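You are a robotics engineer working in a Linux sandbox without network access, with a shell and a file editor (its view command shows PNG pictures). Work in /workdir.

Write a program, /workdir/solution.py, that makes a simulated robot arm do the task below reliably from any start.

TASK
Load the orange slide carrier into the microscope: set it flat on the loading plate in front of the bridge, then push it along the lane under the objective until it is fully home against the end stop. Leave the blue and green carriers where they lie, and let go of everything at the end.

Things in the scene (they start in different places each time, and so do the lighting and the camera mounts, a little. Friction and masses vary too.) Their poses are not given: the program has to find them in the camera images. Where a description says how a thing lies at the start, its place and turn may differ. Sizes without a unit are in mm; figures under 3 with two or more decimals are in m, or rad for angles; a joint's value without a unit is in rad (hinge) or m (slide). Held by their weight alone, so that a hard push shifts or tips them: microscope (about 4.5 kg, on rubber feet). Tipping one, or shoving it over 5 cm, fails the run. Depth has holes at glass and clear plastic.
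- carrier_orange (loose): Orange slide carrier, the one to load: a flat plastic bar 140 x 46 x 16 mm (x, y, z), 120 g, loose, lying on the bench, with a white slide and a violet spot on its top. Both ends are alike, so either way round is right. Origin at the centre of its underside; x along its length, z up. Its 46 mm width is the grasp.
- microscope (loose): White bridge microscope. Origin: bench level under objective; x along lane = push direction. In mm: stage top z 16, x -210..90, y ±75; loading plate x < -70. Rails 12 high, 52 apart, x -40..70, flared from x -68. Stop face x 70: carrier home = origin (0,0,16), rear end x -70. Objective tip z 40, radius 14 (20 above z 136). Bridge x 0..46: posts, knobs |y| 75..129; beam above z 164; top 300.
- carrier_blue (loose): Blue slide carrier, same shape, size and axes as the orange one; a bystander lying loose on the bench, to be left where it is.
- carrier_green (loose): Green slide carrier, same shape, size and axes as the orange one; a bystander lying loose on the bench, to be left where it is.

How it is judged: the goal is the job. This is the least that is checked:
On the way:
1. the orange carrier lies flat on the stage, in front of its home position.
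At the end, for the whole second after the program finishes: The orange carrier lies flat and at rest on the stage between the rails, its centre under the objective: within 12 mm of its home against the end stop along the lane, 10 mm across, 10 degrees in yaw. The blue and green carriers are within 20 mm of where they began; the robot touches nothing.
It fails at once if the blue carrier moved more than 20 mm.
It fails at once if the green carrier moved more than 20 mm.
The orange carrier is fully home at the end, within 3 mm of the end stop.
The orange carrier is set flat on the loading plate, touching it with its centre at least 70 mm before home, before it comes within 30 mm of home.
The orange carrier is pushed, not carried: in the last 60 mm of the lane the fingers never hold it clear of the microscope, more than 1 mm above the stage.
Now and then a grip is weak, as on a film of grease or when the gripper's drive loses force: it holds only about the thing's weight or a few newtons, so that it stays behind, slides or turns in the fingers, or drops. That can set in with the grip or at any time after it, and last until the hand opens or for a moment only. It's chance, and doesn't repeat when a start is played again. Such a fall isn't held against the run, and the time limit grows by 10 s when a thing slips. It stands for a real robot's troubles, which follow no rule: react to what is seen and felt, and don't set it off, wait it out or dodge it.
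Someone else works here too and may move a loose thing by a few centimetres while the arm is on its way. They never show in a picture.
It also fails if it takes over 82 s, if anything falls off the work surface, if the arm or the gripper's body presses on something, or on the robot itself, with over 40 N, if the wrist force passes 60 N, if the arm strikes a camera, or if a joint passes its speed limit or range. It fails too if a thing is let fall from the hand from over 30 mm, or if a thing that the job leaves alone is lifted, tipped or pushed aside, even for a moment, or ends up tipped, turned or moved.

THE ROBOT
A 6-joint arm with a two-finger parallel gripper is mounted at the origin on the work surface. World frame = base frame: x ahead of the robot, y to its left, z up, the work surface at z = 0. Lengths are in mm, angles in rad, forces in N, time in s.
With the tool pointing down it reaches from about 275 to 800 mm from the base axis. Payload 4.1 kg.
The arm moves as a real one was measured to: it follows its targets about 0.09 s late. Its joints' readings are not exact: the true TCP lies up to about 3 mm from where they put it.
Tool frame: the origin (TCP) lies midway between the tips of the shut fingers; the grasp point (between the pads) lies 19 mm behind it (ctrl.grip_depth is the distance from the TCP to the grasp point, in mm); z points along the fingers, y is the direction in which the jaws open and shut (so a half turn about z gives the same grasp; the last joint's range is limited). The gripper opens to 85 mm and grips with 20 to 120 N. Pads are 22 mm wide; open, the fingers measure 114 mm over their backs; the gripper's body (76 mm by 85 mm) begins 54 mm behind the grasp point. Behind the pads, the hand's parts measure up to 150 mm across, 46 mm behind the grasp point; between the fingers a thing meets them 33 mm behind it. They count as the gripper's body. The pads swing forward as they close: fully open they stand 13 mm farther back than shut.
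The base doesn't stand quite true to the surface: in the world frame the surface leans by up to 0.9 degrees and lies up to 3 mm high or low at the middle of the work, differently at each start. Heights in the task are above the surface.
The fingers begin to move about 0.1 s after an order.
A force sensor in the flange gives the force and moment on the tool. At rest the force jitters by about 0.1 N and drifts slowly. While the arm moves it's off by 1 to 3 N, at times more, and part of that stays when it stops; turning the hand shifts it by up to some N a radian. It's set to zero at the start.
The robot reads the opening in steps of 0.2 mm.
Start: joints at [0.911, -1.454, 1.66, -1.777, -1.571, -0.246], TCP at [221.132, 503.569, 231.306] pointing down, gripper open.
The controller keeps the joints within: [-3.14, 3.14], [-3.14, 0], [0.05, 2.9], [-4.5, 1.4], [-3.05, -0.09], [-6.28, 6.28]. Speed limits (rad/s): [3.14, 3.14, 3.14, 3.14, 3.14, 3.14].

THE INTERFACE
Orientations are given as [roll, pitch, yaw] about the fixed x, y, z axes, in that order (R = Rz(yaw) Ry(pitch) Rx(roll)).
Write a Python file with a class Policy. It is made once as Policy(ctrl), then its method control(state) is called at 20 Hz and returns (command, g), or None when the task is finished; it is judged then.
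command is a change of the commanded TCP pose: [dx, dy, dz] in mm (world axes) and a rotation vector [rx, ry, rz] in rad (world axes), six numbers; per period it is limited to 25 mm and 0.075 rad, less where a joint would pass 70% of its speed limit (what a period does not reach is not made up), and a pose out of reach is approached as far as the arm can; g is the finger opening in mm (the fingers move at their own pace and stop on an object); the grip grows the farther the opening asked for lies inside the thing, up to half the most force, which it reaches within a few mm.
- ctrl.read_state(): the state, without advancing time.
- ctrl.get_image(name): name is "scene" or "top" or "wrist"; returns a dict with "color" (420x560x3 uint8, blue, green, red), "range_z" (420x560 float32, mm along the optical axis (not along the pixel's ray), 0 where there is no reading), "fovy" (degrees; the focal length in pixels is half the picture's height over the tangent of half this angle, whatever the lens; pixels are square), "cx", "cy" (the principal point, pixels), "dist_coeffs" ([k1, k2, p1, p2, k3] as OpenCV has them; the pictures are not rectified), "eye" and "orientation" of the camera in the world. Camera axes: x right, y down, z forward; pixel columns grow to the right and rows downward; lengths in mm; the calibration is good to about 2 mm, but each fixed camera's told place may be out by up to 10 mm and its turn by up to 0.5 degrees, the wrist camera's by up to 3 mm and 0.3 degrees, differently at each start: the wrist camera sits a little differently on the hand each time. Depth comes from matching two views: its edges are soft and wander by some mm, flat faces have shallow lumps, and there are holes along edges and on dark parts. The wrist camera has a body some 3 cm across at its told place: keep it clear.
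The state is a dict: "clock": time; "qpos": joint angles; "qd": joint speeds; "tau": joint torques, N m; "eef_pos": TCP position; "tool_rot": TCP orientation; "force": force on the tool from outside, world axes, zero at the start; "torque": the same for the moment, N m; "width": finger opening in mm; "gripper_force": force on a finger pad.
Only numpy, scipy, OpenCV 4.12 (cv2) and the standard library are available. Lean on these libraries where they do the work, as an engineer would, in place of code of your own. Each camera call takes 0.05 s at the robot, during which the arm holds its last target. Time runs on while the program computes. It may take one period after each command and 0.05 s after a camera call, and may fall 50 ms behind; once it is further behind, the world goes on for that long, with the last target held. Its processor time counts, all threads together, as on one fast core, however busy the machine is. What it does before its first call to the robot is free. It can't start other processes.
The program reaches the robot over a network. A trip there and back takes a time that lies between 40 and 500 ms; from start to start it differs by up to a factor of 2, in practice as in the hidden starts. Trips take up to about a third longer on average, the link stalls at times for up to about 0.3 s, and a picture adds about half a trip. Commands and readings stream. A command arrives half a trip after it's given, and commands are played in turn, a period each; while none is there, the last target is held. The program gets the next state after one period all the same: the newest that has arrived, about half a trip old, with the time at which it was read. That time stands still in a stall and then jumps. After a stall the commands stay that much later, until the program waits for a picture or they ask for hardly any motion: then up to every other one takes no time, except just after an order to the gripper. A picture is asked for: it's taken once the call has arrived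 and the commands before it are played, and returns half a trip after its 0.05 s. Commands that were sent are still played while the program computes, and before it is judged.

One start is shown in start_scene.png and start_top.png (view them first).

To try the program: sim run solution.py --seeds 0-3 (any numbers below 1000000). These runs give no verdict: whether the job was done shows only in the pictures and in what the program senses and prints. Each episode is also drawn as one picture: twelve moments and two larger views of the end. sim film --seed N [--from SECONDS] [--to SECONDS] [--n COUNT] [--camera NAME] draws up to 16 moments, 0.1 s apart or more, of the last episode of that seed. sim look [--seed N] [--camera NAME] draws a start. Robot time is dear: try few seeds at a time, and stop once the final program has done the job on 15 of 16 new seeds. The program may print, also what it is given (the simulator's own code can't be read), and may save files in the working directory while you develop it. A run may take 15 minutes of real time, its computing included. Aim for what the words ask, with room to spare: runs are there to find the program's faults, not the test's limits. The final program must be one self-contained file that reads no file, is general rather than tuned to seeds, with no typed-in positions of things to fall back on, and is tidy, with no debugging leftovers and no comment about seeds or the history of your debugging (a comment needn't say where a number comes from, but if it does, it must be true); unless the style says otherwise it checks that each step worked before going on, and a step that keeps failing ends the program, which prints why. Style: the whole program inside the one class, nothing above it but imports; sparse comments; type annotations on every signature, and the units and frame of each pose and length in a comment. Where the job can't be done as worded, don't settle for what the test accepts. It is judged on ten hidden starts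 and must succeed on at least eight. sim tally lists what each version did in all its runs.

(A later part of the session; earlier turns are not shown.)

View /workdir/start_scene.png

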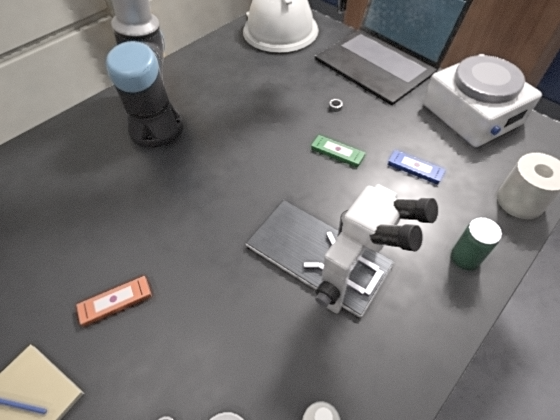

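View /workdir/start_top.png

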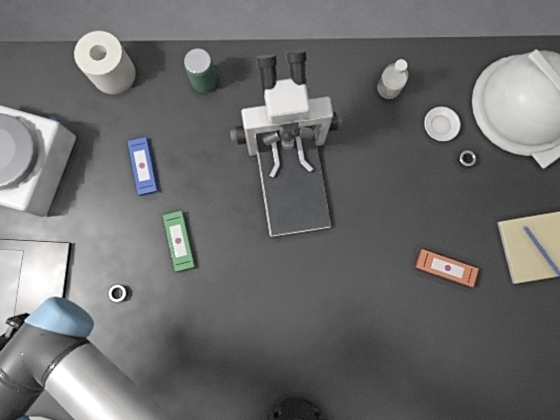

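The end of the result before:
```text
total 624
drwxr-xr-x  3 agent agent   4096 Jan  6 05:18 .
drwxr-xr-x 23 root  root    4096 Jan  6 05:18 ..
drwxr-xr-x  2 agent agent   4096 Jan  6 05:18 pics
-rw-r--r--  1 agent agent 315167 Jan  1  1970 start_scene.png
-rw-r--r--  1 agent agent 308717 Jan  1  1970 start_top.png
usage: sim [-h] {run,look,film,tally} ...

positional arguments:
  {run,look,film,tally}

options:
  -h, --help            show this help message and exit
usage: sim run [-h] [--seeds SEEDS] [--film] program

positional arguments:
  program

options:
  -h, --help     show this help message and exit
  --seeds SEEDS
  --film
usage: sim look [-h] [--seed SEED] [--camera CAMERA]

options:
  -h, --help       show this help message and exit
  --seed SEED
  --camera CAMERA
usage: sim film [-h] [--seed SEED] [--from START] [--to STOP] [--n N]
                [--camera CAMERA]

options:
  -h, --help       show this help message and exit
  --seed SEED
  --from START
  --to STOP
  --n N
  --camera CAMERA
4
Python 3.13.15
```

```bash
cd /workdir; for s in 1 2 3 4 5 6; do sim look --seed $s --camera top; done; sim look --seed 1 --camera wrist; sim look --seed 1; ls pics; python3 -c "import cv2,scipy,numpy;print(cv2.__version__,scipy.__version__,numpy.__version__)"; python3 -c "import matplotlib"
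```

```text
picture: /workdir/pics/look_1.png
picture: /workdir/pics/look_2.png
picture: /workdir/pics/look_3.png
picture: /workdir/pics/look_4.png
picture: /workdir/pics/look_5.png
picture: /workdir/pics/look_6.png
picture: /workdir/pics/look_7.png
picture: /workdir/pics/look_8.png
look_1.png
look_2.png
look_3.png
look_4.png
look_5.png
look_6.png
look_7.png
look_8.png
4.12.0 1.16.1 2.3.5
Traceback (most recent call last):
  File "<string>", line 1, in <module>
    import matplotlib
ModuleNotFoundError: No module named 'matplotlib'
```

```bash
cd /workdir; python3 -c "
import cv2,numpy as np
im=[cv2.imread(f'pics/look_{i}.png') for i in range(1,9)]
print([i.shape for i in im])
im=[cv2.resize(i,(560,420)) for i in im]+[np.zeros((420,560,3),np.uint8)]
cv2.imwrite('m.png',np.vstack([np.hstack(im[i*3:i*3+3]) for i in range(3)]))"
```

View /workdir/m.png

```text
[(420, 560, 3), (420, 560, 3), (420, 560, 3), (420, 560, 3), (420, 560, 3), (420, 560, 3), (420, 560, 3), (420, 560, 3)]
```

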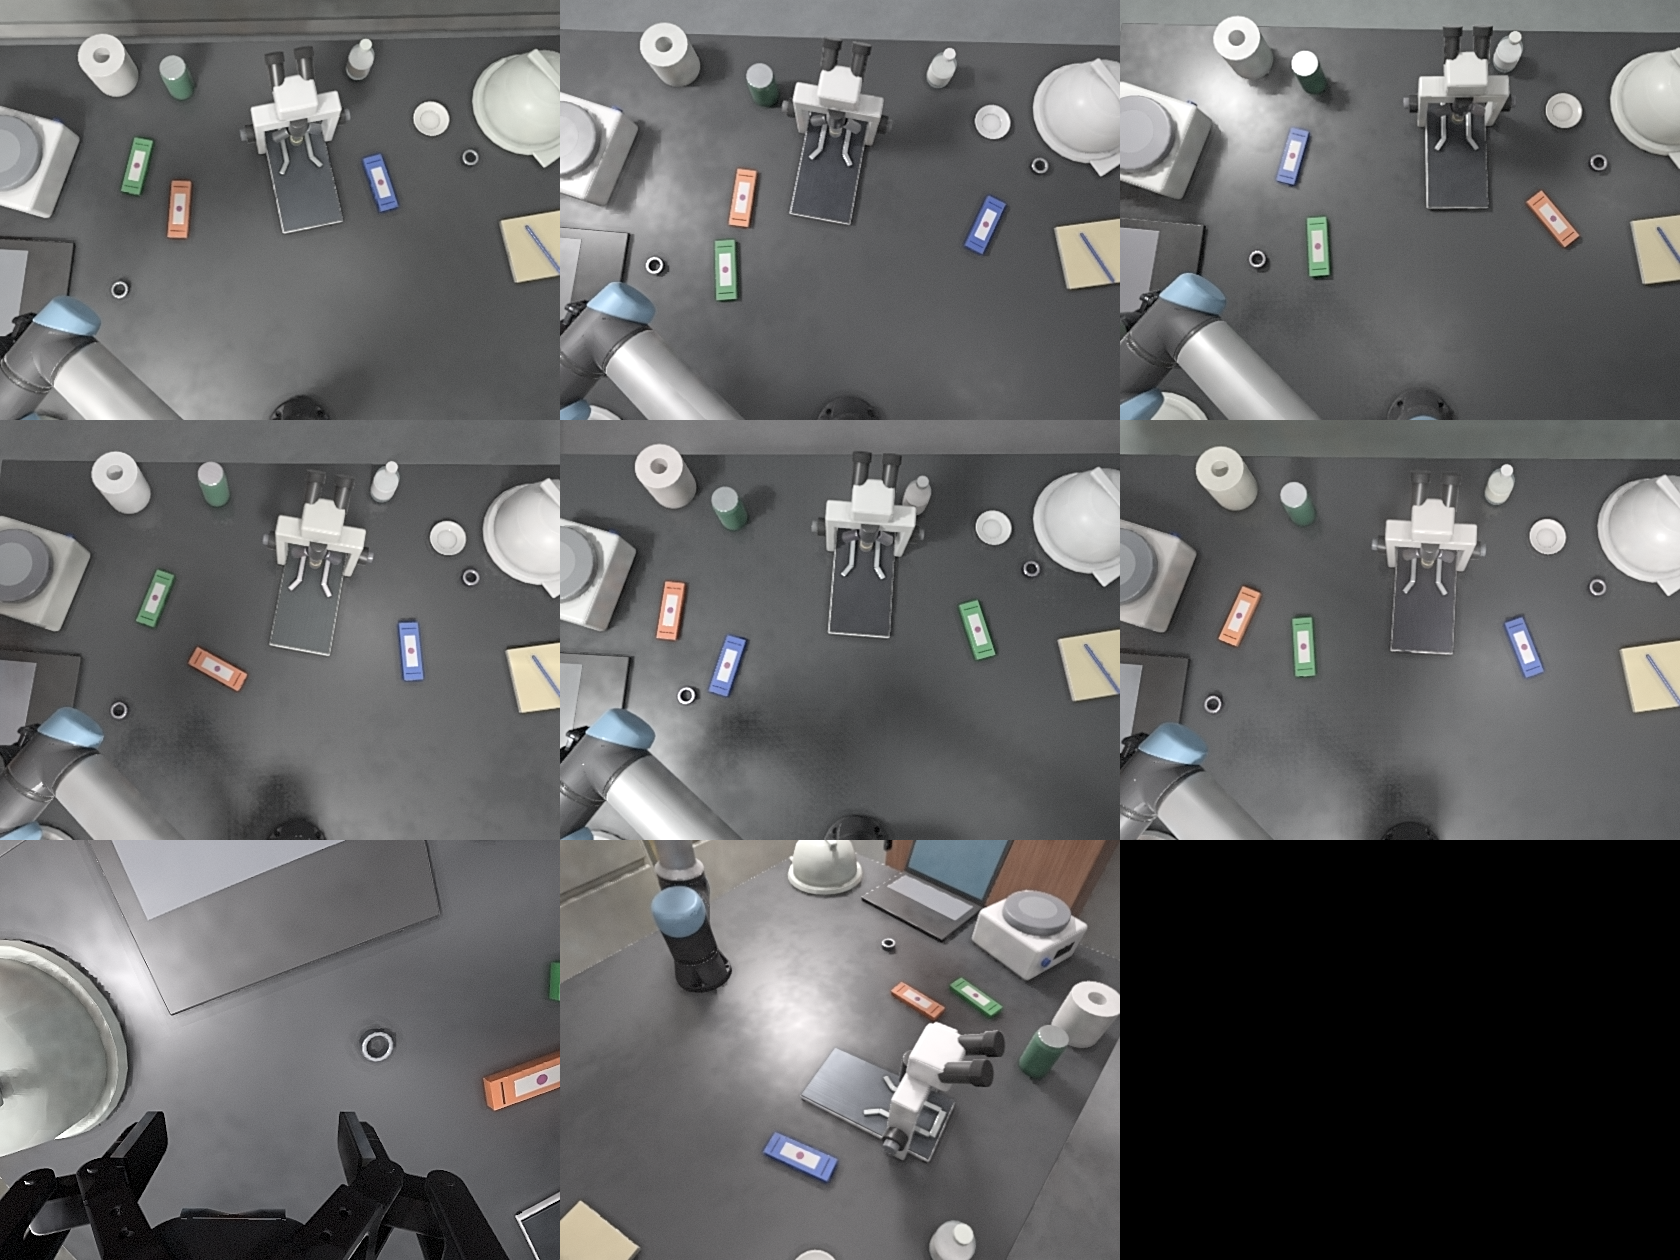

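```bash
cd /workdir; mkdir -p d; cat > probe0.py <<'E'
import numpy as np, pickle, time
class Policy:
    def __init__(s,c): s.c=c; s.n=0
    def control(s,st):
        s.n+=1
        if s.n==1:
            print(st)
            o={}
            for k in ('top','scene','wrist'):
                o[k]=s.c.get_image(k); print(k,{a:b for a,b in o[k].items() if a not in('color','range_z')}, s.c.read_state()['clock'])
            o['st']=st
            pickle.dump(o,open('/workdir/d/p0.pkl','wb'))
        print(st['clock'])
        if s.n>5: return None
        return [0]*6,85
E
sim run probe0.py --seeds 1
```

```text
seed 1: ran (2.22 s)
  peaks (forces smoothed over 0.04 s; joint_speed as a share of its limit): {'wrist_N': 0.03, 'joint_speed': 0.0}
  printed:
    {'clock': 0.0, 'qpos': array([ 0.910908, -1.453488,  1.660008, -1.777308, -1.5708  , -0.246096]), 'qd': array([-0.00025084,  0.00052688, -0.0012532 , -0.00043007,  0.00277281,
            0.00099681]), 'tau': array([-3.99172424e-01, -2.76027978e+01, -2.27098823e+01, -2.53036991e+00,
           -1.36413504e-02,  4.76930829e-03]), 'eef_pos': array([221.12805388, 503.57122988, 231.29665703]), 'tool_rot': array([3.14159112e+00, 8.97078027e-06, 1.15700400e+00]), 'force': array([0., 0., 0.]), 'torque': array([0.01274822, 0.00849832, 0.00480367]), 'gripper_force': 0.0, 'width': 85.34}
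    top {'fovy': 46.90567719214445, 'cx': 281.1064279409468, 'cy': 208.34314704000033, 'dist_coeffs': array([0.02108152, 0.        , 0.        , 0.        , 0.        ]), 'eye': array([ 317.4647869 ,   40.76314917, 1183.12334001]), 'orientation': array([-2.97712709,  0.00582501, -1.59061874])} 0.15
    scene {'fovy': 56.94818178879823, 'cx': 293.76799407405827, 'cy': 206.5536409651858, 'dist_coeffs': array([0.00877945, 0.        , 0.        , 0.        , 0.        ]), 'eye': array([ 850.88001612, -376.14772272,  735.48704706]), 'orientation': array([-2.48513864e+00,  2.34181649e-03,  6.82621365e-01])} 0.35
    wrist {'fovy': 69.6769664726815, 'cx': 279.5150236449039, 'cy': 210.34429122393655, 'dist_coeffs': array([-0.04963399,  0.        ,  0.        ,  0.        ,  0.        ]), 'eye': array([266.11419544, 572.76083847, 373.58501463]), 'orientation': array([ 2.81584088e+00, -3.17513629e-04, -4.14062738e-01])} 0.5583
    0.0
    0.6083
    0.6583
    0.7083
    0.7583
    0.8083
seed 1 drawn, picture: /workdir/pics/film_1_1.png
1 run
```

```bash
cd /workdir; cat > u.py <<'E'
import numpy as np,cv2,pickle
from scipy.spatial.transform import Rotation as Ro
def cloud(im):
    f=210/np.tan(np.radians(im['fovy'])/2);K=np.array([[f,0,im['cx']],[0,f,im['cy']],[0,0,1]])
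    u,v=np.meshgrid(np.arange(560.),np.arange(420.))
    n=cv2.undistortPoints(np.stack([u,v],-1).reshape(-1,1,2),K,np.array(im['dist_coeffs'])).reshape(420,560,2)
    r=np.dstack([n,np.ones((420,560))])@Ro.from_euler('xyz',im['orientation']).as_matrix().T
    return im['eye']+r*im['range_z'][...,None]
def zv(im,lo=-10,hi=50):
    P=cloud(im);c=cv2.applyColorMap(np.clip((P[...,2]-lo)/(hi-lo)*255,0,255).astype('u1'),cv2.COLORMAP_TURBO);c[im['range_z']==0]=0;return c
E
python3 -c "
from u import *
o=pickle.load(open('d/p0.pkl','rb'))
cv2.imwrite('m.png',np.vstack([np.hstack([o[k]['color'],zv(o[k]),zv(o[k],0,320)]) for k in ('top','scene','wrist')]))
R=Ro.from_euler('xyz',o['st']['tool_rot']).as_matrix()
w=o['wrist'];print(R.T@(w['eye']-o['st']['eef_pos']));print(R.T@Ro.from_euler('xyz',w['orientation']).as_matrix())
"
```

View /workdir/m.png

View /workdir/pics/film_1_1.png

```text
[  81.43713646   13.36957785 -142.28906765]
[[-2.70414457e-04 -9.47413219e-01 -3.20012686e-01]
 [ 9.99999914e-01 -3.57310958e-04  2.12824974e-04]
 [-3.15977233e-04 -3.20012601e-01  9.47413234e-01]]
```

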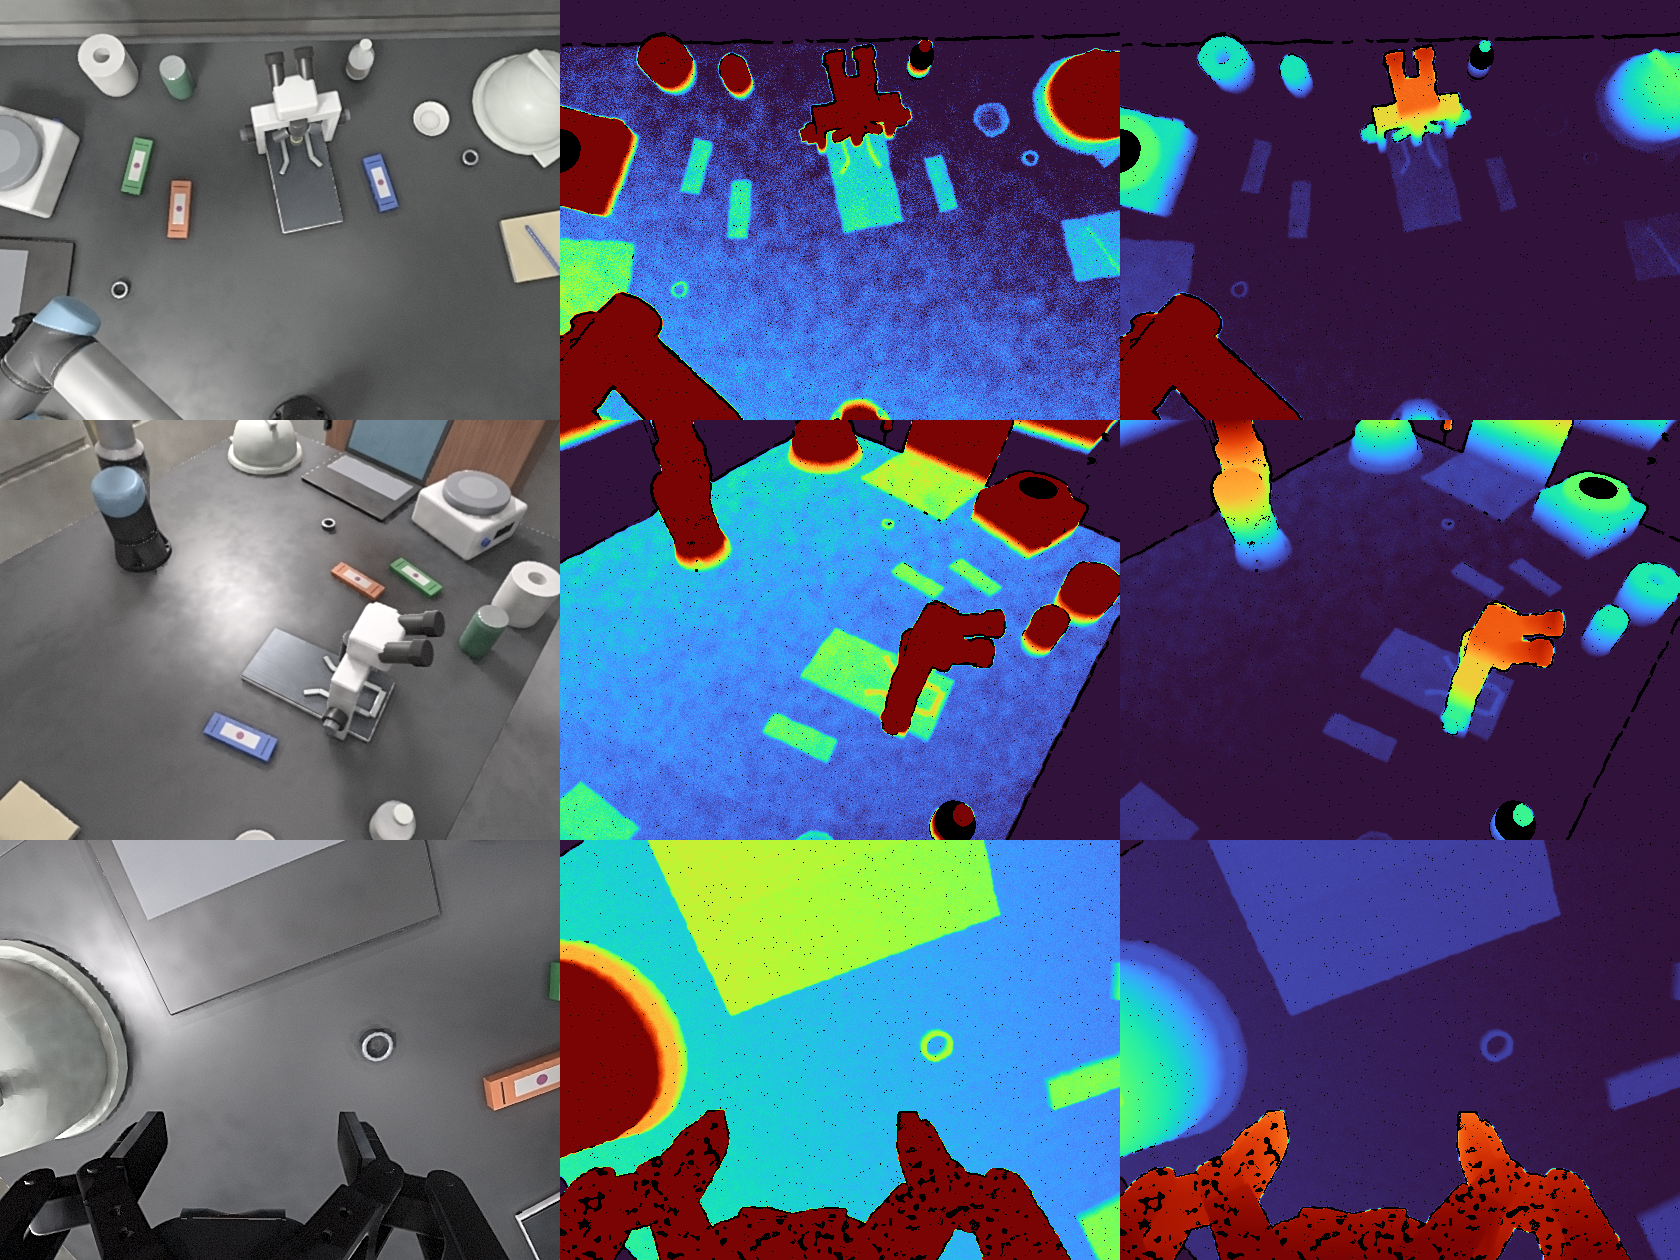

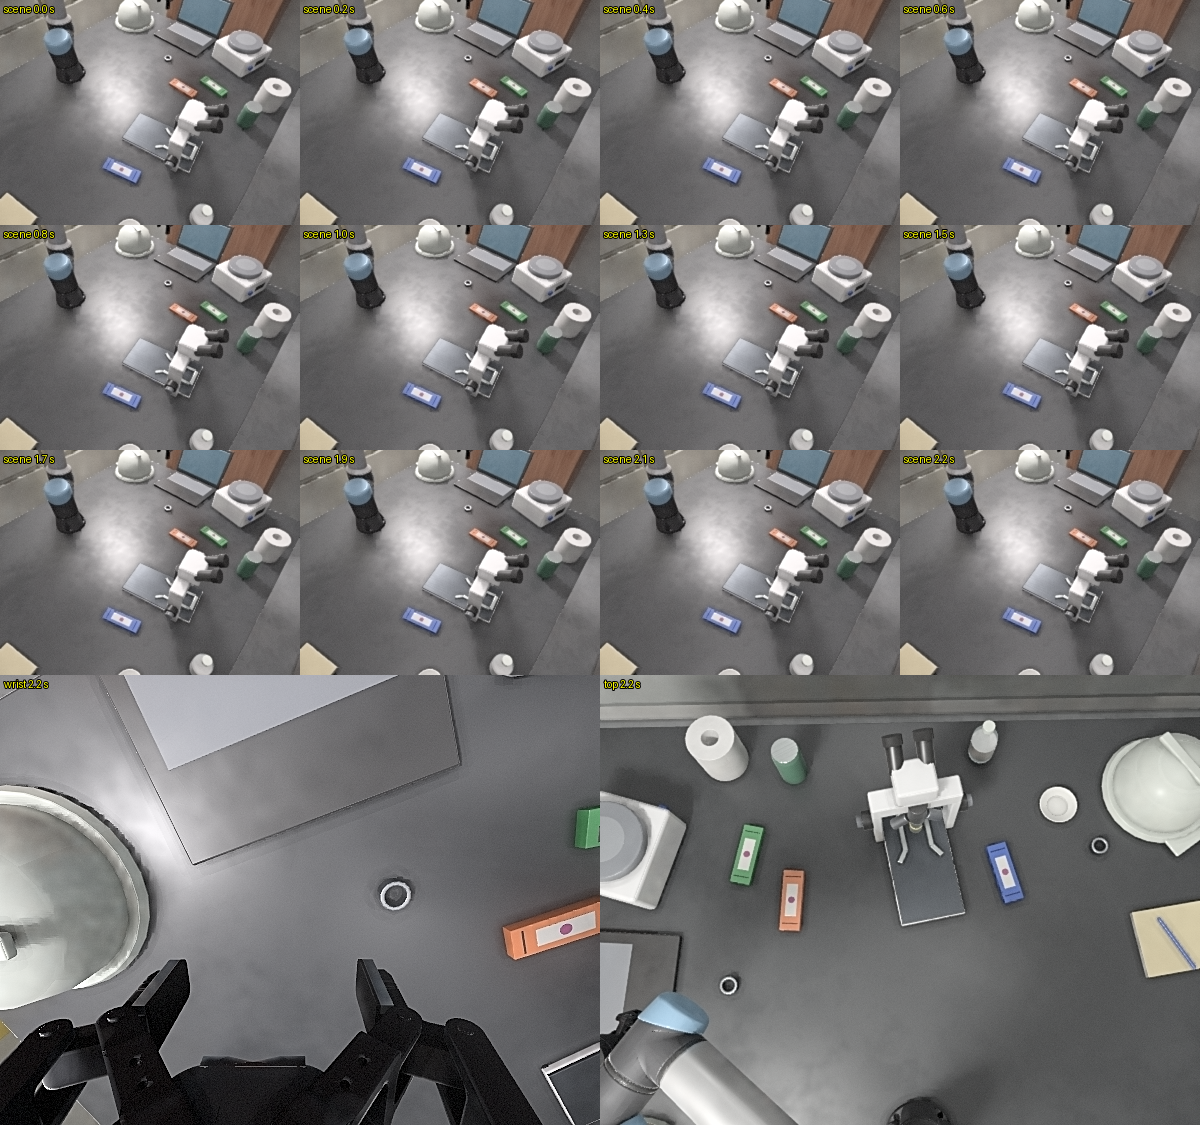

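```bash
cd /workdir; python3 -c "
from u import *
o=pickle.load(open('d/p0.pkl','rb'))
P=cloud(o['top'])
for n,(u,v) in dict(o=(179,209),g=(137,166),b=(380,183),pl=(283,231),pr=(341,222),tip=(284,172),hot=(75,137)).items(): print(n,P[v,u].round())
im=np.zeros((800,1600,3),'u1')
a=P[231,283,:2];b=P[222,341,:2];ey=(a-b)/np.linalg.norm(a-b);ex=np.array([ey[1],-ey[0]]);c=(a+b)/2+210*ex;print(c,ex)
for k,col in(('top',(0,255,0)),('scene',(255,0,255))):
  Q=cloud(o[k]).reshape(-1,3);x=(Q[:,:2]-c)@ex;y=(Q[:,:2]-c)@ey;m=(abs(y)<140)&(x>-220)&(x<170)&(Q[:,2]>-10)&(Q[:,2]<380)
  im[(770-2*Q[m,2]).astype(int),(440+2*x[m]).astype(int)]=col
  im[(770-2*Q[m,2]).astype(int),(1200+2*y[m]).astype(int)]=col
for x in(-70,-40,0):cv2.line(im,(440+2*x,0),(440+2*x,800),(90,90,90))
cv2.imwrite('m.png',im)
for i in range(1,7):
  h=cv2.cvtColor(cv2.imread(f'pics/look_{i}.png'),cv2.COLOR_BGR2HSV);m=(h[...,1]>70)&(h[...,2]>60)
  print(np.histogram(h[m][:,0],np.arange(0,181,5))[0]); mm=m&(h[...,0]<17);print(np.percentile(h[mm],[5,50,95],axis=0).T.tolist())
"
```

View /workdir/m.png

```text
o [515. 294.  14.]
g [626. 400.  12.]
b [ 571. -203.    6.]
pl [457.  40.   1.]
pr [ 477. -103.    1.]
tip [602.  35.  18.]
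hot [699. 551.  26.]
[675.01966808  -3.13252922] [0.9909147  0.13449187]
[  0 919  74   0   0   0   0   0   0   0   0   0 230 151   0   0   0   0
   0   0 106   0 966   0   0   0   0   0   0   0   0   0   0   6   0   0]
[[9.0, 9.0, 10.0], [78.0, 99.0, 121.0], [68.0, 178.0, 221.0]]
[  0 492 356   0   0   0   0   0   0   0   0   0   0  79   5   0   0   0
   0   0 356   0 987  18   0   0   0   0   0   0   0   0   7   0   0   0]
[[9.0, 9.0, 10.0], [73.0, 88.5, 121.0], [97.35, 230.0, 245.0]]
[  0 861 166   0   0   0   0   0   0   0   0   0  15 190   9   6   0   0
   0   0 296   0 358   0   0   0   0   0   0   0   0   0   0   2   0   0]
[[9.0, 9.0, 10.0], [76.0, 98.0, 124.0], [78.0, 195.0, 212.69999999999993]]
[  0 972   0   0   4   0   0   0   0   0   0   0  33 212   0   0   0   0
   0   0 132   0 900   0   0   0   0   0   0   0   0   0   0   3   0   0]
[[8.0, 8.0, 9.0], [78.0, 100.0, 130.0], [67.0, 176.0, 214.0]]
[  0 953   0   0   0   0   0   0   0   0   0   0   0 567  45  10   0   0
   0   0 382   0 963   0   0   0   0   0   0   0   0   0   2   0   0   0]
[[8.0, 8.0, 8.0], [74.0, 95.0, 143.0], [82.6, 225.0, 244.0]]
[  0 123 966   0   5   0   0   0   0   0   0   0   5 275   0   0   0   0
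   0   0 384   0 889   4   0   0   0   0   0   0   0   0   0   7   0   0]
[[9.0, 10.0, 10.0], [78.0, 100.0, 119.59999999999991], [80.0, 213.0, 235.0]]
```

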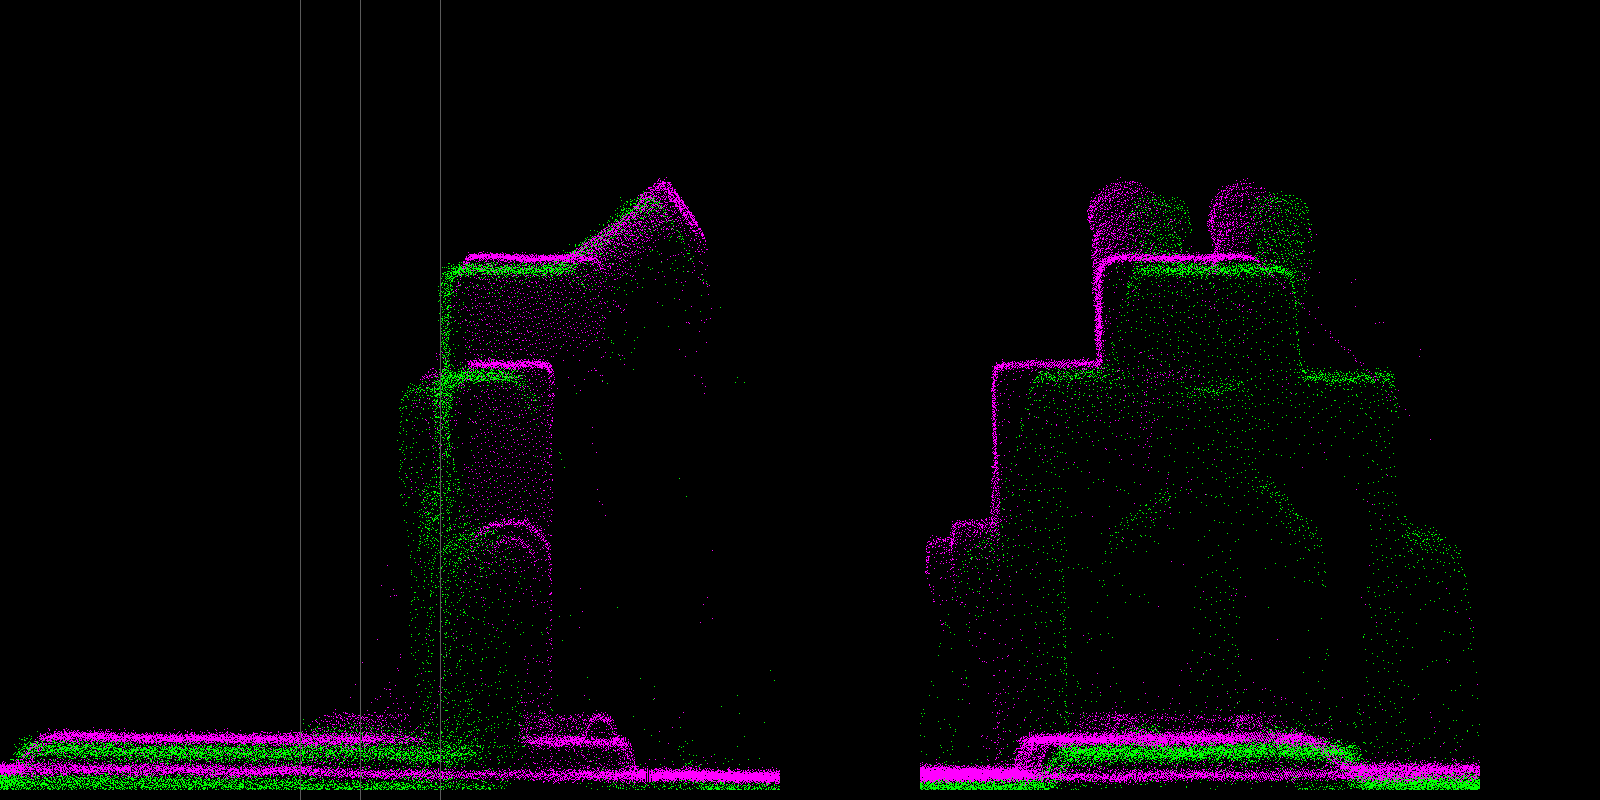

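```bash
cd /workdir; cat > probe1.py <<'E'
import numpy as np, pickle, cv2
from scipy.spatial.transform import Rotation as Ro
def cloud(im):
    f=210/np.tan(np.radians(im['fovy'])/2);K=np.array([[f,0,im['cx']],[0,f,im['cy']],[0,0,1]])
    u,v=np.meshgrid(np.arange(560.),np.arange(420.))
    n=cv2.undistortPoints(np.stack([u,v],-1).reshape(-1,1,2),K,np.array(im['dist_coeffs'])).reshape(420,560,2)
    r=np.dstack([n,np.ones((420,560))])@Ro.from_euler('xyz',im['orientation']).as_matrix().T
    return im['eye']+r*im['range_z'][...,None]
class Policy:
    def __init__(s,c):
        s.c=c; s.st=c.read_state(); s.p=np.array(s.st['eef_pos']); s.yaw=s.st['tool_rot'][2]; s.g=85; s.gen=s.run(); s.ims=[]; s.log=[]
    def control(s,st):
        s.st=st
        try: c=next(s.gen)
        except StopIteration:
            pickle.dump((s.ims,s.log),open('/workdir/d/p1.pkl','wb')); return None
        s.log.append((st,s.p.copy(),s.yaw,s.g)); return c,s.g
    def step(s,p,y):
        d=[*(p-s.p),0,0,y-s.yaw]; s.p=np.array(p,float); s.yaw=y; return d
    def move(s,p,y=None,v=250):
        y=s.yaw if y is None else y; p=np.array(p,float); p0,y0=s.p,s.yaw; L=np.linalg.norm(p-p0)
        n=int(20*max(1.5*L/v,1.5*abs(y-y0)/1.2,np.sqrt(6*L/800)))+1
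        for i in range(1,n+1):
            t=i/n;t=t*t*(3-2*t); yield s.step(p0+t*(p-p0),y0+t*(y-y0))
    def wait(s,n):
        for i in range(n): yield [0]*6
    def pic(s,tag):
        yield from s.wait(6)
        im=s.c.get_image('wrist'); im['st']=s.c.read_state(); im['tag']=tag; s.ims.append(im)
        R=Ro.from_euler('xyz',im['st']['tool_rot']).as_matrix()
        print(tag,im['st']['clock'],(im['st']['eef_pos']-s.p).round(2),(R.T@(im['eye']-im['st']['eef_pos'])).round(2),im['st']['width'],im['st']['gripper_force'],im['st']['force'].round(1))
        return im
    def car(s,im):
        P=cloud(im);h=cv2.cvtColor(im['color'],cv2.COLOR_BGR2HSV);m=(h[...,0]<17)&(h[...,0]>3)&(h[...,1]>60)&(im['range_z']>0)
        m=cv2.morphologyEx(m.astype('u1'),cv2.MORPH_OPEN,np.ones((3,3)))>0
        Q=P[m];z=np.median(Q[:,2]);Q=Q[abs(Q[:,2]-z)<2.5];c,sz,a=cv2.minAreaRect(Q[:,:2].astype('f4'));a=np.radians(a+(90 if sz[0]<sz[1] else 0));a=(a-np.pi/2)%np.pi+np.pi/2
        print(' car',np.round(c,1),np.round(sz,1),round(a,3),round(z,1));return np.array(c),a,z
    def touch(s,d,v,mx):
        yield from s.wait(6); f0=s.st['force']; d=np.array(d,float)
        for i in range(int(mx/v*20)):
            yield s.step(s.p+d*v/20,s.yaw)
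            if -(s.st['force']-f0)@d>6: break
        print('touch',s.st['clock'],s.p.round(2),s.st['eef_pos'].round(2),(s.st['force']-f0).round(1))
        yield from s.wait(8)
        print('   ->',s.st['clock'],s.p.round(2),s.st['eef_pos'].round(2),(s.st['force']-f0).round(1))
    def run(s):
        M=np.array([677.,-3]);th=0.14;ex=np.array([np.cos(th),np.sin(th)])
        yield from s.move([515,294,130],np.pi)
        c,a,z=s.car((yield from s.pic('high')))
        yield from s.move([*c,z+40],a)
        c,a,z=s.car((yield from s.pic('low')))
        yield from s.move([*c,z-12],a,v=80); yield from s.wait(4)
        s.g=36; yield from s.wait(16)
        s.car((yield from s.pic('grip')))
        yield from s.move([*c,z+30],a,v=120)
        s.car((yield from s.pic('lift')))
        q=M-145*ex
        yield from s.move([*q,z+30],np.pi+th)
        yield from s.pic('plate')
        yield from s.move([*q,z+10],v=80)
        yield from s.touch([0,0,-1],4,16)
        zz=s.p[2]
        s.g=85; yield from s.wait(14)
        yield from s.move([*q,zz+60])
        c,a,z=s.car((yield from s.pic('placed')))
        q=c-ex*95; s.g=16
        yield from s.move([*q,zz+40]); yield from s.pic('behind')
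        yield from s.move([*q,z-24],v=80)
        yield from s.touch([0,0,-1],4,16)
        yield from s.move([*q,s.p[2]+22],v=80)
        yield from s.pic('push0')
        yield from s.move([*(M-ex*130),s.p[2]],v=50)
        yield from s.pic('push1')
        yield from s.move([*(M-ex*100),s.p[2]],v=30)
        yield from s.touch([*ex,0],4,40)
        yield from s.pic('home')
        yield from s.move(s.p-[*(ex*40),0],v=80); s.g=85
        yield from s.move(s.p+[0,0,40]); yield from s.wait(6)
        s.car((yield from s.pic('end')))
E
sim run probe1.py --seeds 1
```

```text
seed 1: ran (36.78 s, 0.06 s of it while the program computed)
  peaks (forces smoothed over 0.04 s; joint_speed as a share of its limit): {'wrist_N': 33.46, 'joint_speed': 0.5}
  printed:
    high 2.9833 [ 0.01 -0.    0.02] [  81.44   13.36 -142.27] 85.0 0.0 [-0.7  7.1 -0.3]
     car [527.8 281.2] [ 46.1 140.2] 3.094 17.4
    low 4.2583 [ 0.01  0.   -0.  ] [  81.44   13.36 -142.28] 85.0 0.0 [-0.2  6.6  0.4]
     car [527.5 280.9] [ 46.2 140. ] 3.094 17.2
    grip 6.775 [0.34 0.07 0.42] [  81.44   13.38 -142.29] 44.2 63.227598667144775 [-0.5  6.4  5.3]
     car [523.3 280.5] [ 47.6 131.4] 3.096 17.2
    lift 7.8833 [-0.08 -0.01 -0.1 ] [  81.44   13.36 -142.29] 44.2 62.56320118904114 [-0.1  6.5 -1.1]
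     car [522.5 280.4] [ 47.5 130.8] 3.101 58.6
    plate 10.2583 [-0.07  0.02 -0.09] [  81.45   13.36 -142.28] 44.2 62.563151121139526 [-1.   7.  -1.9]
    touch 12.5 [533.42 -23.23  20.98] [533.6  -23.28  22.  ] [-2.1 -0.4  8. ]
       -> 12.9083 [533.42 -23.23  20.98] [534.04 -23.4   21.87] [-3.8  0.1 15.7]
    placed 14.825 [-0.    0.    0.01] [  81.44   13.36 -142.29] 85.0 0.0 [-0.7  6.8 -0.3]
     car [534.2 -24. ] [140.6  46.2] 3.281 33.7
    behind 16.2667 [0.01 0.01 0.02] [  81.45   13.36 -142.28] 15.98 0.0 [-1.3  6.7  0.2]
    touch 19.7167 [440.11 -37.27   1.07] [440.14 -37.29   1.92] [-3.7  0.6  8.5]
       -> 20.1167 [440.11 -37.27   1.07] [440.21 -37.32   1.77] [-14.5   3.5  29.8]
    push0 21.0833 [-0.   -0.01  0.01] [  81.43   13.37 -142.29] 15.98 0.0 [-1.1  6.4  0.1]
    push1 24.8917 [-0.06 -0.07 -0.03] [  81.44   13.37 -142.29] 15.98 0.328268763696542 [-1.8  6.3  0.1]
    touch 32.2917 [599.96 -13.86  23.07] [598.86 -14.12  22.98] [-6.1 -0.8  3.5]
       -> 32.6833 [599.96 -13.86  23.07] [599.17 -14.2   22.93] [-13.2  -1.6   7.6]
    home 33.2083 [-0.79 -0.34 -0.12] [  81.44   13.36 -142.27] 15.98 6.429228773340583 [-13.9   4.4   7.5]
    end 35.3667 [-0.   -0.01  0.02] [  81.43   13.37 -142.27] 85.0 0.0 [-0.5  6.5 -0.3]
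     car [638.6 -13.7] [55.8 46.6] 3.274 32.5
seed 1 drawn, picture: /workdir/pics/film_2_1.png
1 run
```

```bash
cd /workdir; python3 -c "
from u import *
ims,log=pickle.load(open('d/p1.pkl','rb'))
sel=[i for i in ims if i['tag'] in('low','lift','plate','placed','home','end')]
t=[np.hstack([i['color'],zv(i,-5,45)]) for i in sel]
cv2.imwrite('m.png',np.vstack([np.hstack(t[i:i+2]) for i in (0,2,4)]))
for st,p,y,g in log:
  c=st['clock']
  if 12.1<c<13.1 or 19.4<c<20.3 or 31.8<c<32.8 or 5.5<c<6.4: print(round(c,2),p.round(2),(st['eef_pos']-p).round(2),st['force'].round(1),st['width'],round(st['gripper_force'],1))
"
```

View /workdir/m.png

View /workdir/pics/film_2_1.png

```text
5.51 [527.49 280.94   5.18] [-0.03 -0.02 -0.02] [-0.1  6.2  0.6] 85.0 0.0
5.56 [527.49 280.94   5.18] [-0.01 -0.   -0.02] [0.  6.2 0.7] 85.0 0.0
5.6 [527.49 280.94   5.18] [ 0.01 -0.01 -0.  ] [-0.4  6.3  0.6] 85.0 0.0
5.66 [527.49 280.94   5.18] [ 0.01 -0.    0.01] [-0.5  6.3  0.9] 85.0 0.0
5.71 [527.49 280.94   5.18] [ 0.01 -0.    0.01] [-0.3  6.3  0.6] 80.58000000000001 0.0
5.76 [527.49 280.94   5.18] [ 0.03 -0.01  0.02] [-0.4  6.4  0.6] 73.95 0.0
5.81 [527.49 280.94   5.18] [ 0.01 -0.01  0.01] [-0.4  6.3  0.7] 66.98000000000002 0.0
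5.86 [527.49 280.94   5.18] [-0.01  0.   -0.  ] [-0.2  6.3  0.5] 59.84 0.0
5.91 [527.49 280.94   5.18] [ 0.01 -0.01  0.02] [-0.3  6.3  0.6] 52.36000000000001 0.0
5.96 [527.49 280.94   5.18] [0.04 0.02 0.06] [-11.6   2.8  39.8] 44.88 38.1
6.01 [527.49 280.94   5.18] [0.34 0.1  0.44] [-0.3  6.5  4.8] 44.2 63.1
6.06 [527.49 280.94   5.18] [0.35 0.09 0.45] [-0.6  6.3  5. ] 44.2 63.2
6.1 [527.49 280.94   5.18] [0.33 0.09 0.42] [-0.7  6.5  5.4] 44.2 63.2
6.15 [527.49 280.94   5.18] [0.36 0.08 0.44] [-0.6  6.5  5.2] 44.2 63.2
6.21 [527.49 280.94   5.18] [0.36 0.06 0.44] [-0.5  6.4  5.3] 44.2 63.2
6.26 [527.49 280.94   5.18] [0.33 0.09 0.42] [-0.7  6.5  4.9] 44.2 63.2
6.3 [527.49 280.94   5.18] [0.36 0.07 0.43] [-0.5  6.3  5.1] 44.2 63.2
6.36 [527.49 280.94   5.18] [0.35 0.09 0.44] [-0.4  6.5  5.1] 44.2 63.2
12.15 [533.42 -23.23  22.18] [-0.07  0.04  0.89] [-0.3  6.2 -1.2] 44.2 62.6
12.21 [533.42 -23.23  21.98] [-0.08  0.02  0.86] [-0.4  6.5 -1. ] 44.2 62.6
12.26 [533.42 -23.23  21.78] [-0.07  0.02  0.87] [-0.4  6.6 -0.9] 44.2 62.6
12.31 [533.42 -23.23  21.58] [-0.09  0.04  0.85] [-0.4  6.5 -0.8] 44.2 62.6
12.36 [533.42 -23.23  21.38] [-0.07  0.01  0.88] [-0.4  6.5 -0.8] 44.2 62.6
12.41 [533.42 -23.23  21.18] [-0.05  0.03  0.9 ] [-1.3  6.3  2.6] 44.2 62.9
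12.46 [533.42 -23.23  20.98] [ 0.08 -0.02  1.06] [-1.8  6.4  5.1] 44.2 63.2
12.5 [533.42 -23.23  20.98] [ 0.18 -0.05  1.02] [-1.9  6.9  7.2] 44.2 63.4
12.56 [533.42 -23.23  20.98] [ 0.33 -0.09  0.99] [-2.3  6.8 10.1] 44.2 63.7
12.61 [533.42 -23.23  20.98] [ 0.42 -0.11  0.92] [-3.   7.3 12.9] 44.2 64.0
12.66 [533.42 -23.23  20.98] [ 0.54 -0.13  0.9 ] [-3.7  7.3 15. ] 44.2 64.2
12.71 [533.42 -23.23  20.98] [ 0.61 -0.17  0.9 ] [-3.4  7.3 15.6] 44.2 64.2
12.76 [533.42 -23.23  20.98] [ 0.61 -0.17  0.88] [-3.6  7.6 15.1] 44.2 64.2
12.81 [533.42 -23.23  20.98] [ 0.63 -0.17  0.9 ] [-3.6  7.5 15.1] 44.2 64.2
12.86 [533.42 -23.23  20.98] [ 0.62 -0.16  0.89] [-3.8  7.4 15.2] 44.2 64.2
12.91 [533.42 -23.23  20.98] [ 0.62 -0.16  0.88] [-3.7  7.4 14.8] 44.2 64.2
12.96 [533.42 -23.23  20.98] [ 0.63 -0.17  0.88] [-3.5  7.3 15. ] 44.2 64.2
13.01 [533.42 -23.23  20.98] [ 0.62 -0.16  0.89] [-3.7  7.3 14.9] 44.2 64.2
13.06 [533.42 -23.23  20.98] [ 0.61 -0.16  0.88] [-3.8  7.2 15.1] 44.2 64.2
19.42 [440.11 -37.27   2.07] [-0.    0.    0.99] [-0.1  6.  -0. ] 15.98 0.0
19.47 [440.11 -37.27   1.87] [-0.   -0.01  0.99] [-0.3  5.7  0.2] 15.98 0.0
19.52 [440.11 -37.27   1.67] [ 0.   -0.02  1.  ] [-0.3  5.8  0.3] 15.98 0.0
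19.57 [440.11 -37.27   1.47] [0.   0.01 1.  ] [-0.3  5.9  0.3] 15.98 0.0
19.62 [440.11 -37.27   1.27] [-0.    0.02  0.97] [-0.5  6.1  0.2] 15.98 0.0
19.66 [440.11 -37.27   1.07] [-0.02 -0.02  1.02] [-0.7  6.   0.4] 15.98 0.0
19.72 [440.11 -37.27   1.07] [ 0.03 -0.02  0.85] [-4.3  7.2  8.6] 15.98 4.1
19.77 [440.11 -37.27   1.07] [ 0.04 -0.02  0.78] [-7.8  8.1 15.6] 15.98 7.8
19.82 [440.11 -37.27   1.07] [ 0.04 -0.03  0.72] [-11.2   9.1  22.8] 15.98 11.2
19.87 [440.11 -37.27   1.07] [ 0.09 -0.06  0.7 ] [-14.2  10.   29.2] 15.98 14.5
19.92 [440.11 -37.27   1.07] [ 0.09 -0.06  0.68] [-15.2  10.1  30.8] 15.98 15.2
19.97 [440.11 -37.27   1.07] [ 0.09 -0.05  0.69] [-15.   10.3  30.2] 15.98 15.0
20.02 [440.11 -37.27   1.07] [ 0.1  -0.06  0.69] [-15.1  10.   30. ] 15.98 14.8
20.07 [440.11 -37.27   1.07] [ 0.09 -0.05  0.69] [-15.3   9.9  30. ] 15.98 14.8
20.12 [440.11 -37.27   1.82] [ 0.11 -0.06 -0.05] [-15.1  10.1  29.8] 15.98 14.7
20.16 [440.11 -37.27   3.84] [ 0.09 -0.07 -2.1 ] [-15.   10.2  29.7] 15.98 14.7
20.22 [440.11 -37.27   6.77] [ 0.1  -0.06 -5.01] [-15.   10.2  29.7] 15.98 14.7
20.27 [440.11 -37.27  10.24] [ 0.1  -0.06 -8.47] [-14.5  10.1  28.8] 15.98 14.4
31.83 [598.38 -14.08  23.07] [-1.04 -0.18 -0.  ] [-1.7  6.7  0.2] 15.98 0.1
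31.89 [598.57 -14.05  23.07] [-1.   -0.17 -0.01] [-1.7  6.6 -0.1] 15.98 0.1
31.94 [598.77 -14.02  23.07] [-1.   -0.15 -0.02] [-1.7  6.7 -0.3] 15.98 0.1
31.98 [598.97 -14.    23.07] [-1.03 -0.17 -0.01] [-1.4  6.8 -0.1] 15.98 0.1
32.04 [599.17 -13.97  23.07] [-1.   -0.18 -0.  ] [-1.3  6.5  0.1] 15.98 0.1
32.09 [599.37 -13.94  23.07] [-0.99 -0.17 -0.01] [-1.6  6.7 -0.1] 15.98 0.1
32.14 [599.57 -13.91  23.07] [-1.02 -0.19 -0.01] [-2.1  6.3 -0.1] 15.98 0.5
32.19 [599.76 -13.88  23.07] [-1.1  -0.19 -0.04] [-3.9  5.9  1.2] 15.98 1.3
32.23 [599.96 -13.86  23.07] [-1.21 -0.24 -0.06] [-5.3  5.5  2.2] 15.98 2.0
32.29 [599.96 -13.86  23.07] [-1.1  -0.27 -0.09] [-7.   5.1  3.2] 15.98 3.0
32.34 [599.96 -13.86  23.07] [-1.   -0.29 -0.09] [-8.8  5.   4. ] 15.98 3.9
32.39 [599.96 -13.86  23.07] [-0.91 -0.31 -0.1 ] [-10.7   4.5   5.4] 15.98 4.9
32.44 [599.96 -13.86  23.07] [-0.83 -0.33 -0.11] [-13.    4.1   6.8] 15.98 5.9
32.49 [599.96 -13.86  23.07] [-0.79 -0.36 -0.12] [-13.9   4.4   7.4] 15.98 6.4
32.54 [599.96 -13.86  23.07] [-0.8  -0.35 -0.14] [-13.9   4.3   7.7] 15.98 6.4
32.59 [599.96 -13.86  23.07] [-0.79 -0.35 -0.11] [-14.3   4.2   7.2] 15.98 6.4
32.63 [599.96 -13.86  23.07] [-0.78 -0.35 -0.1 ] [-14.1   4.    7.5] 15.98 6.4
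32.68 [599.96 -13.86  23.07] [-0.8  -0.34 -0.14] [-14.1   4.2   7.3] 15.98 6.4
32.74 [599.96 -13.86  23.07] [-0.78 -0.35 -0.11] [-13.9   4.    7.3] 15.98 6.4
32.79 [599.96 -13.86  23.07] [-0.77 -0.34 -0.1 ] [-14.2   4.2   7.3] 15.98 6.4
```

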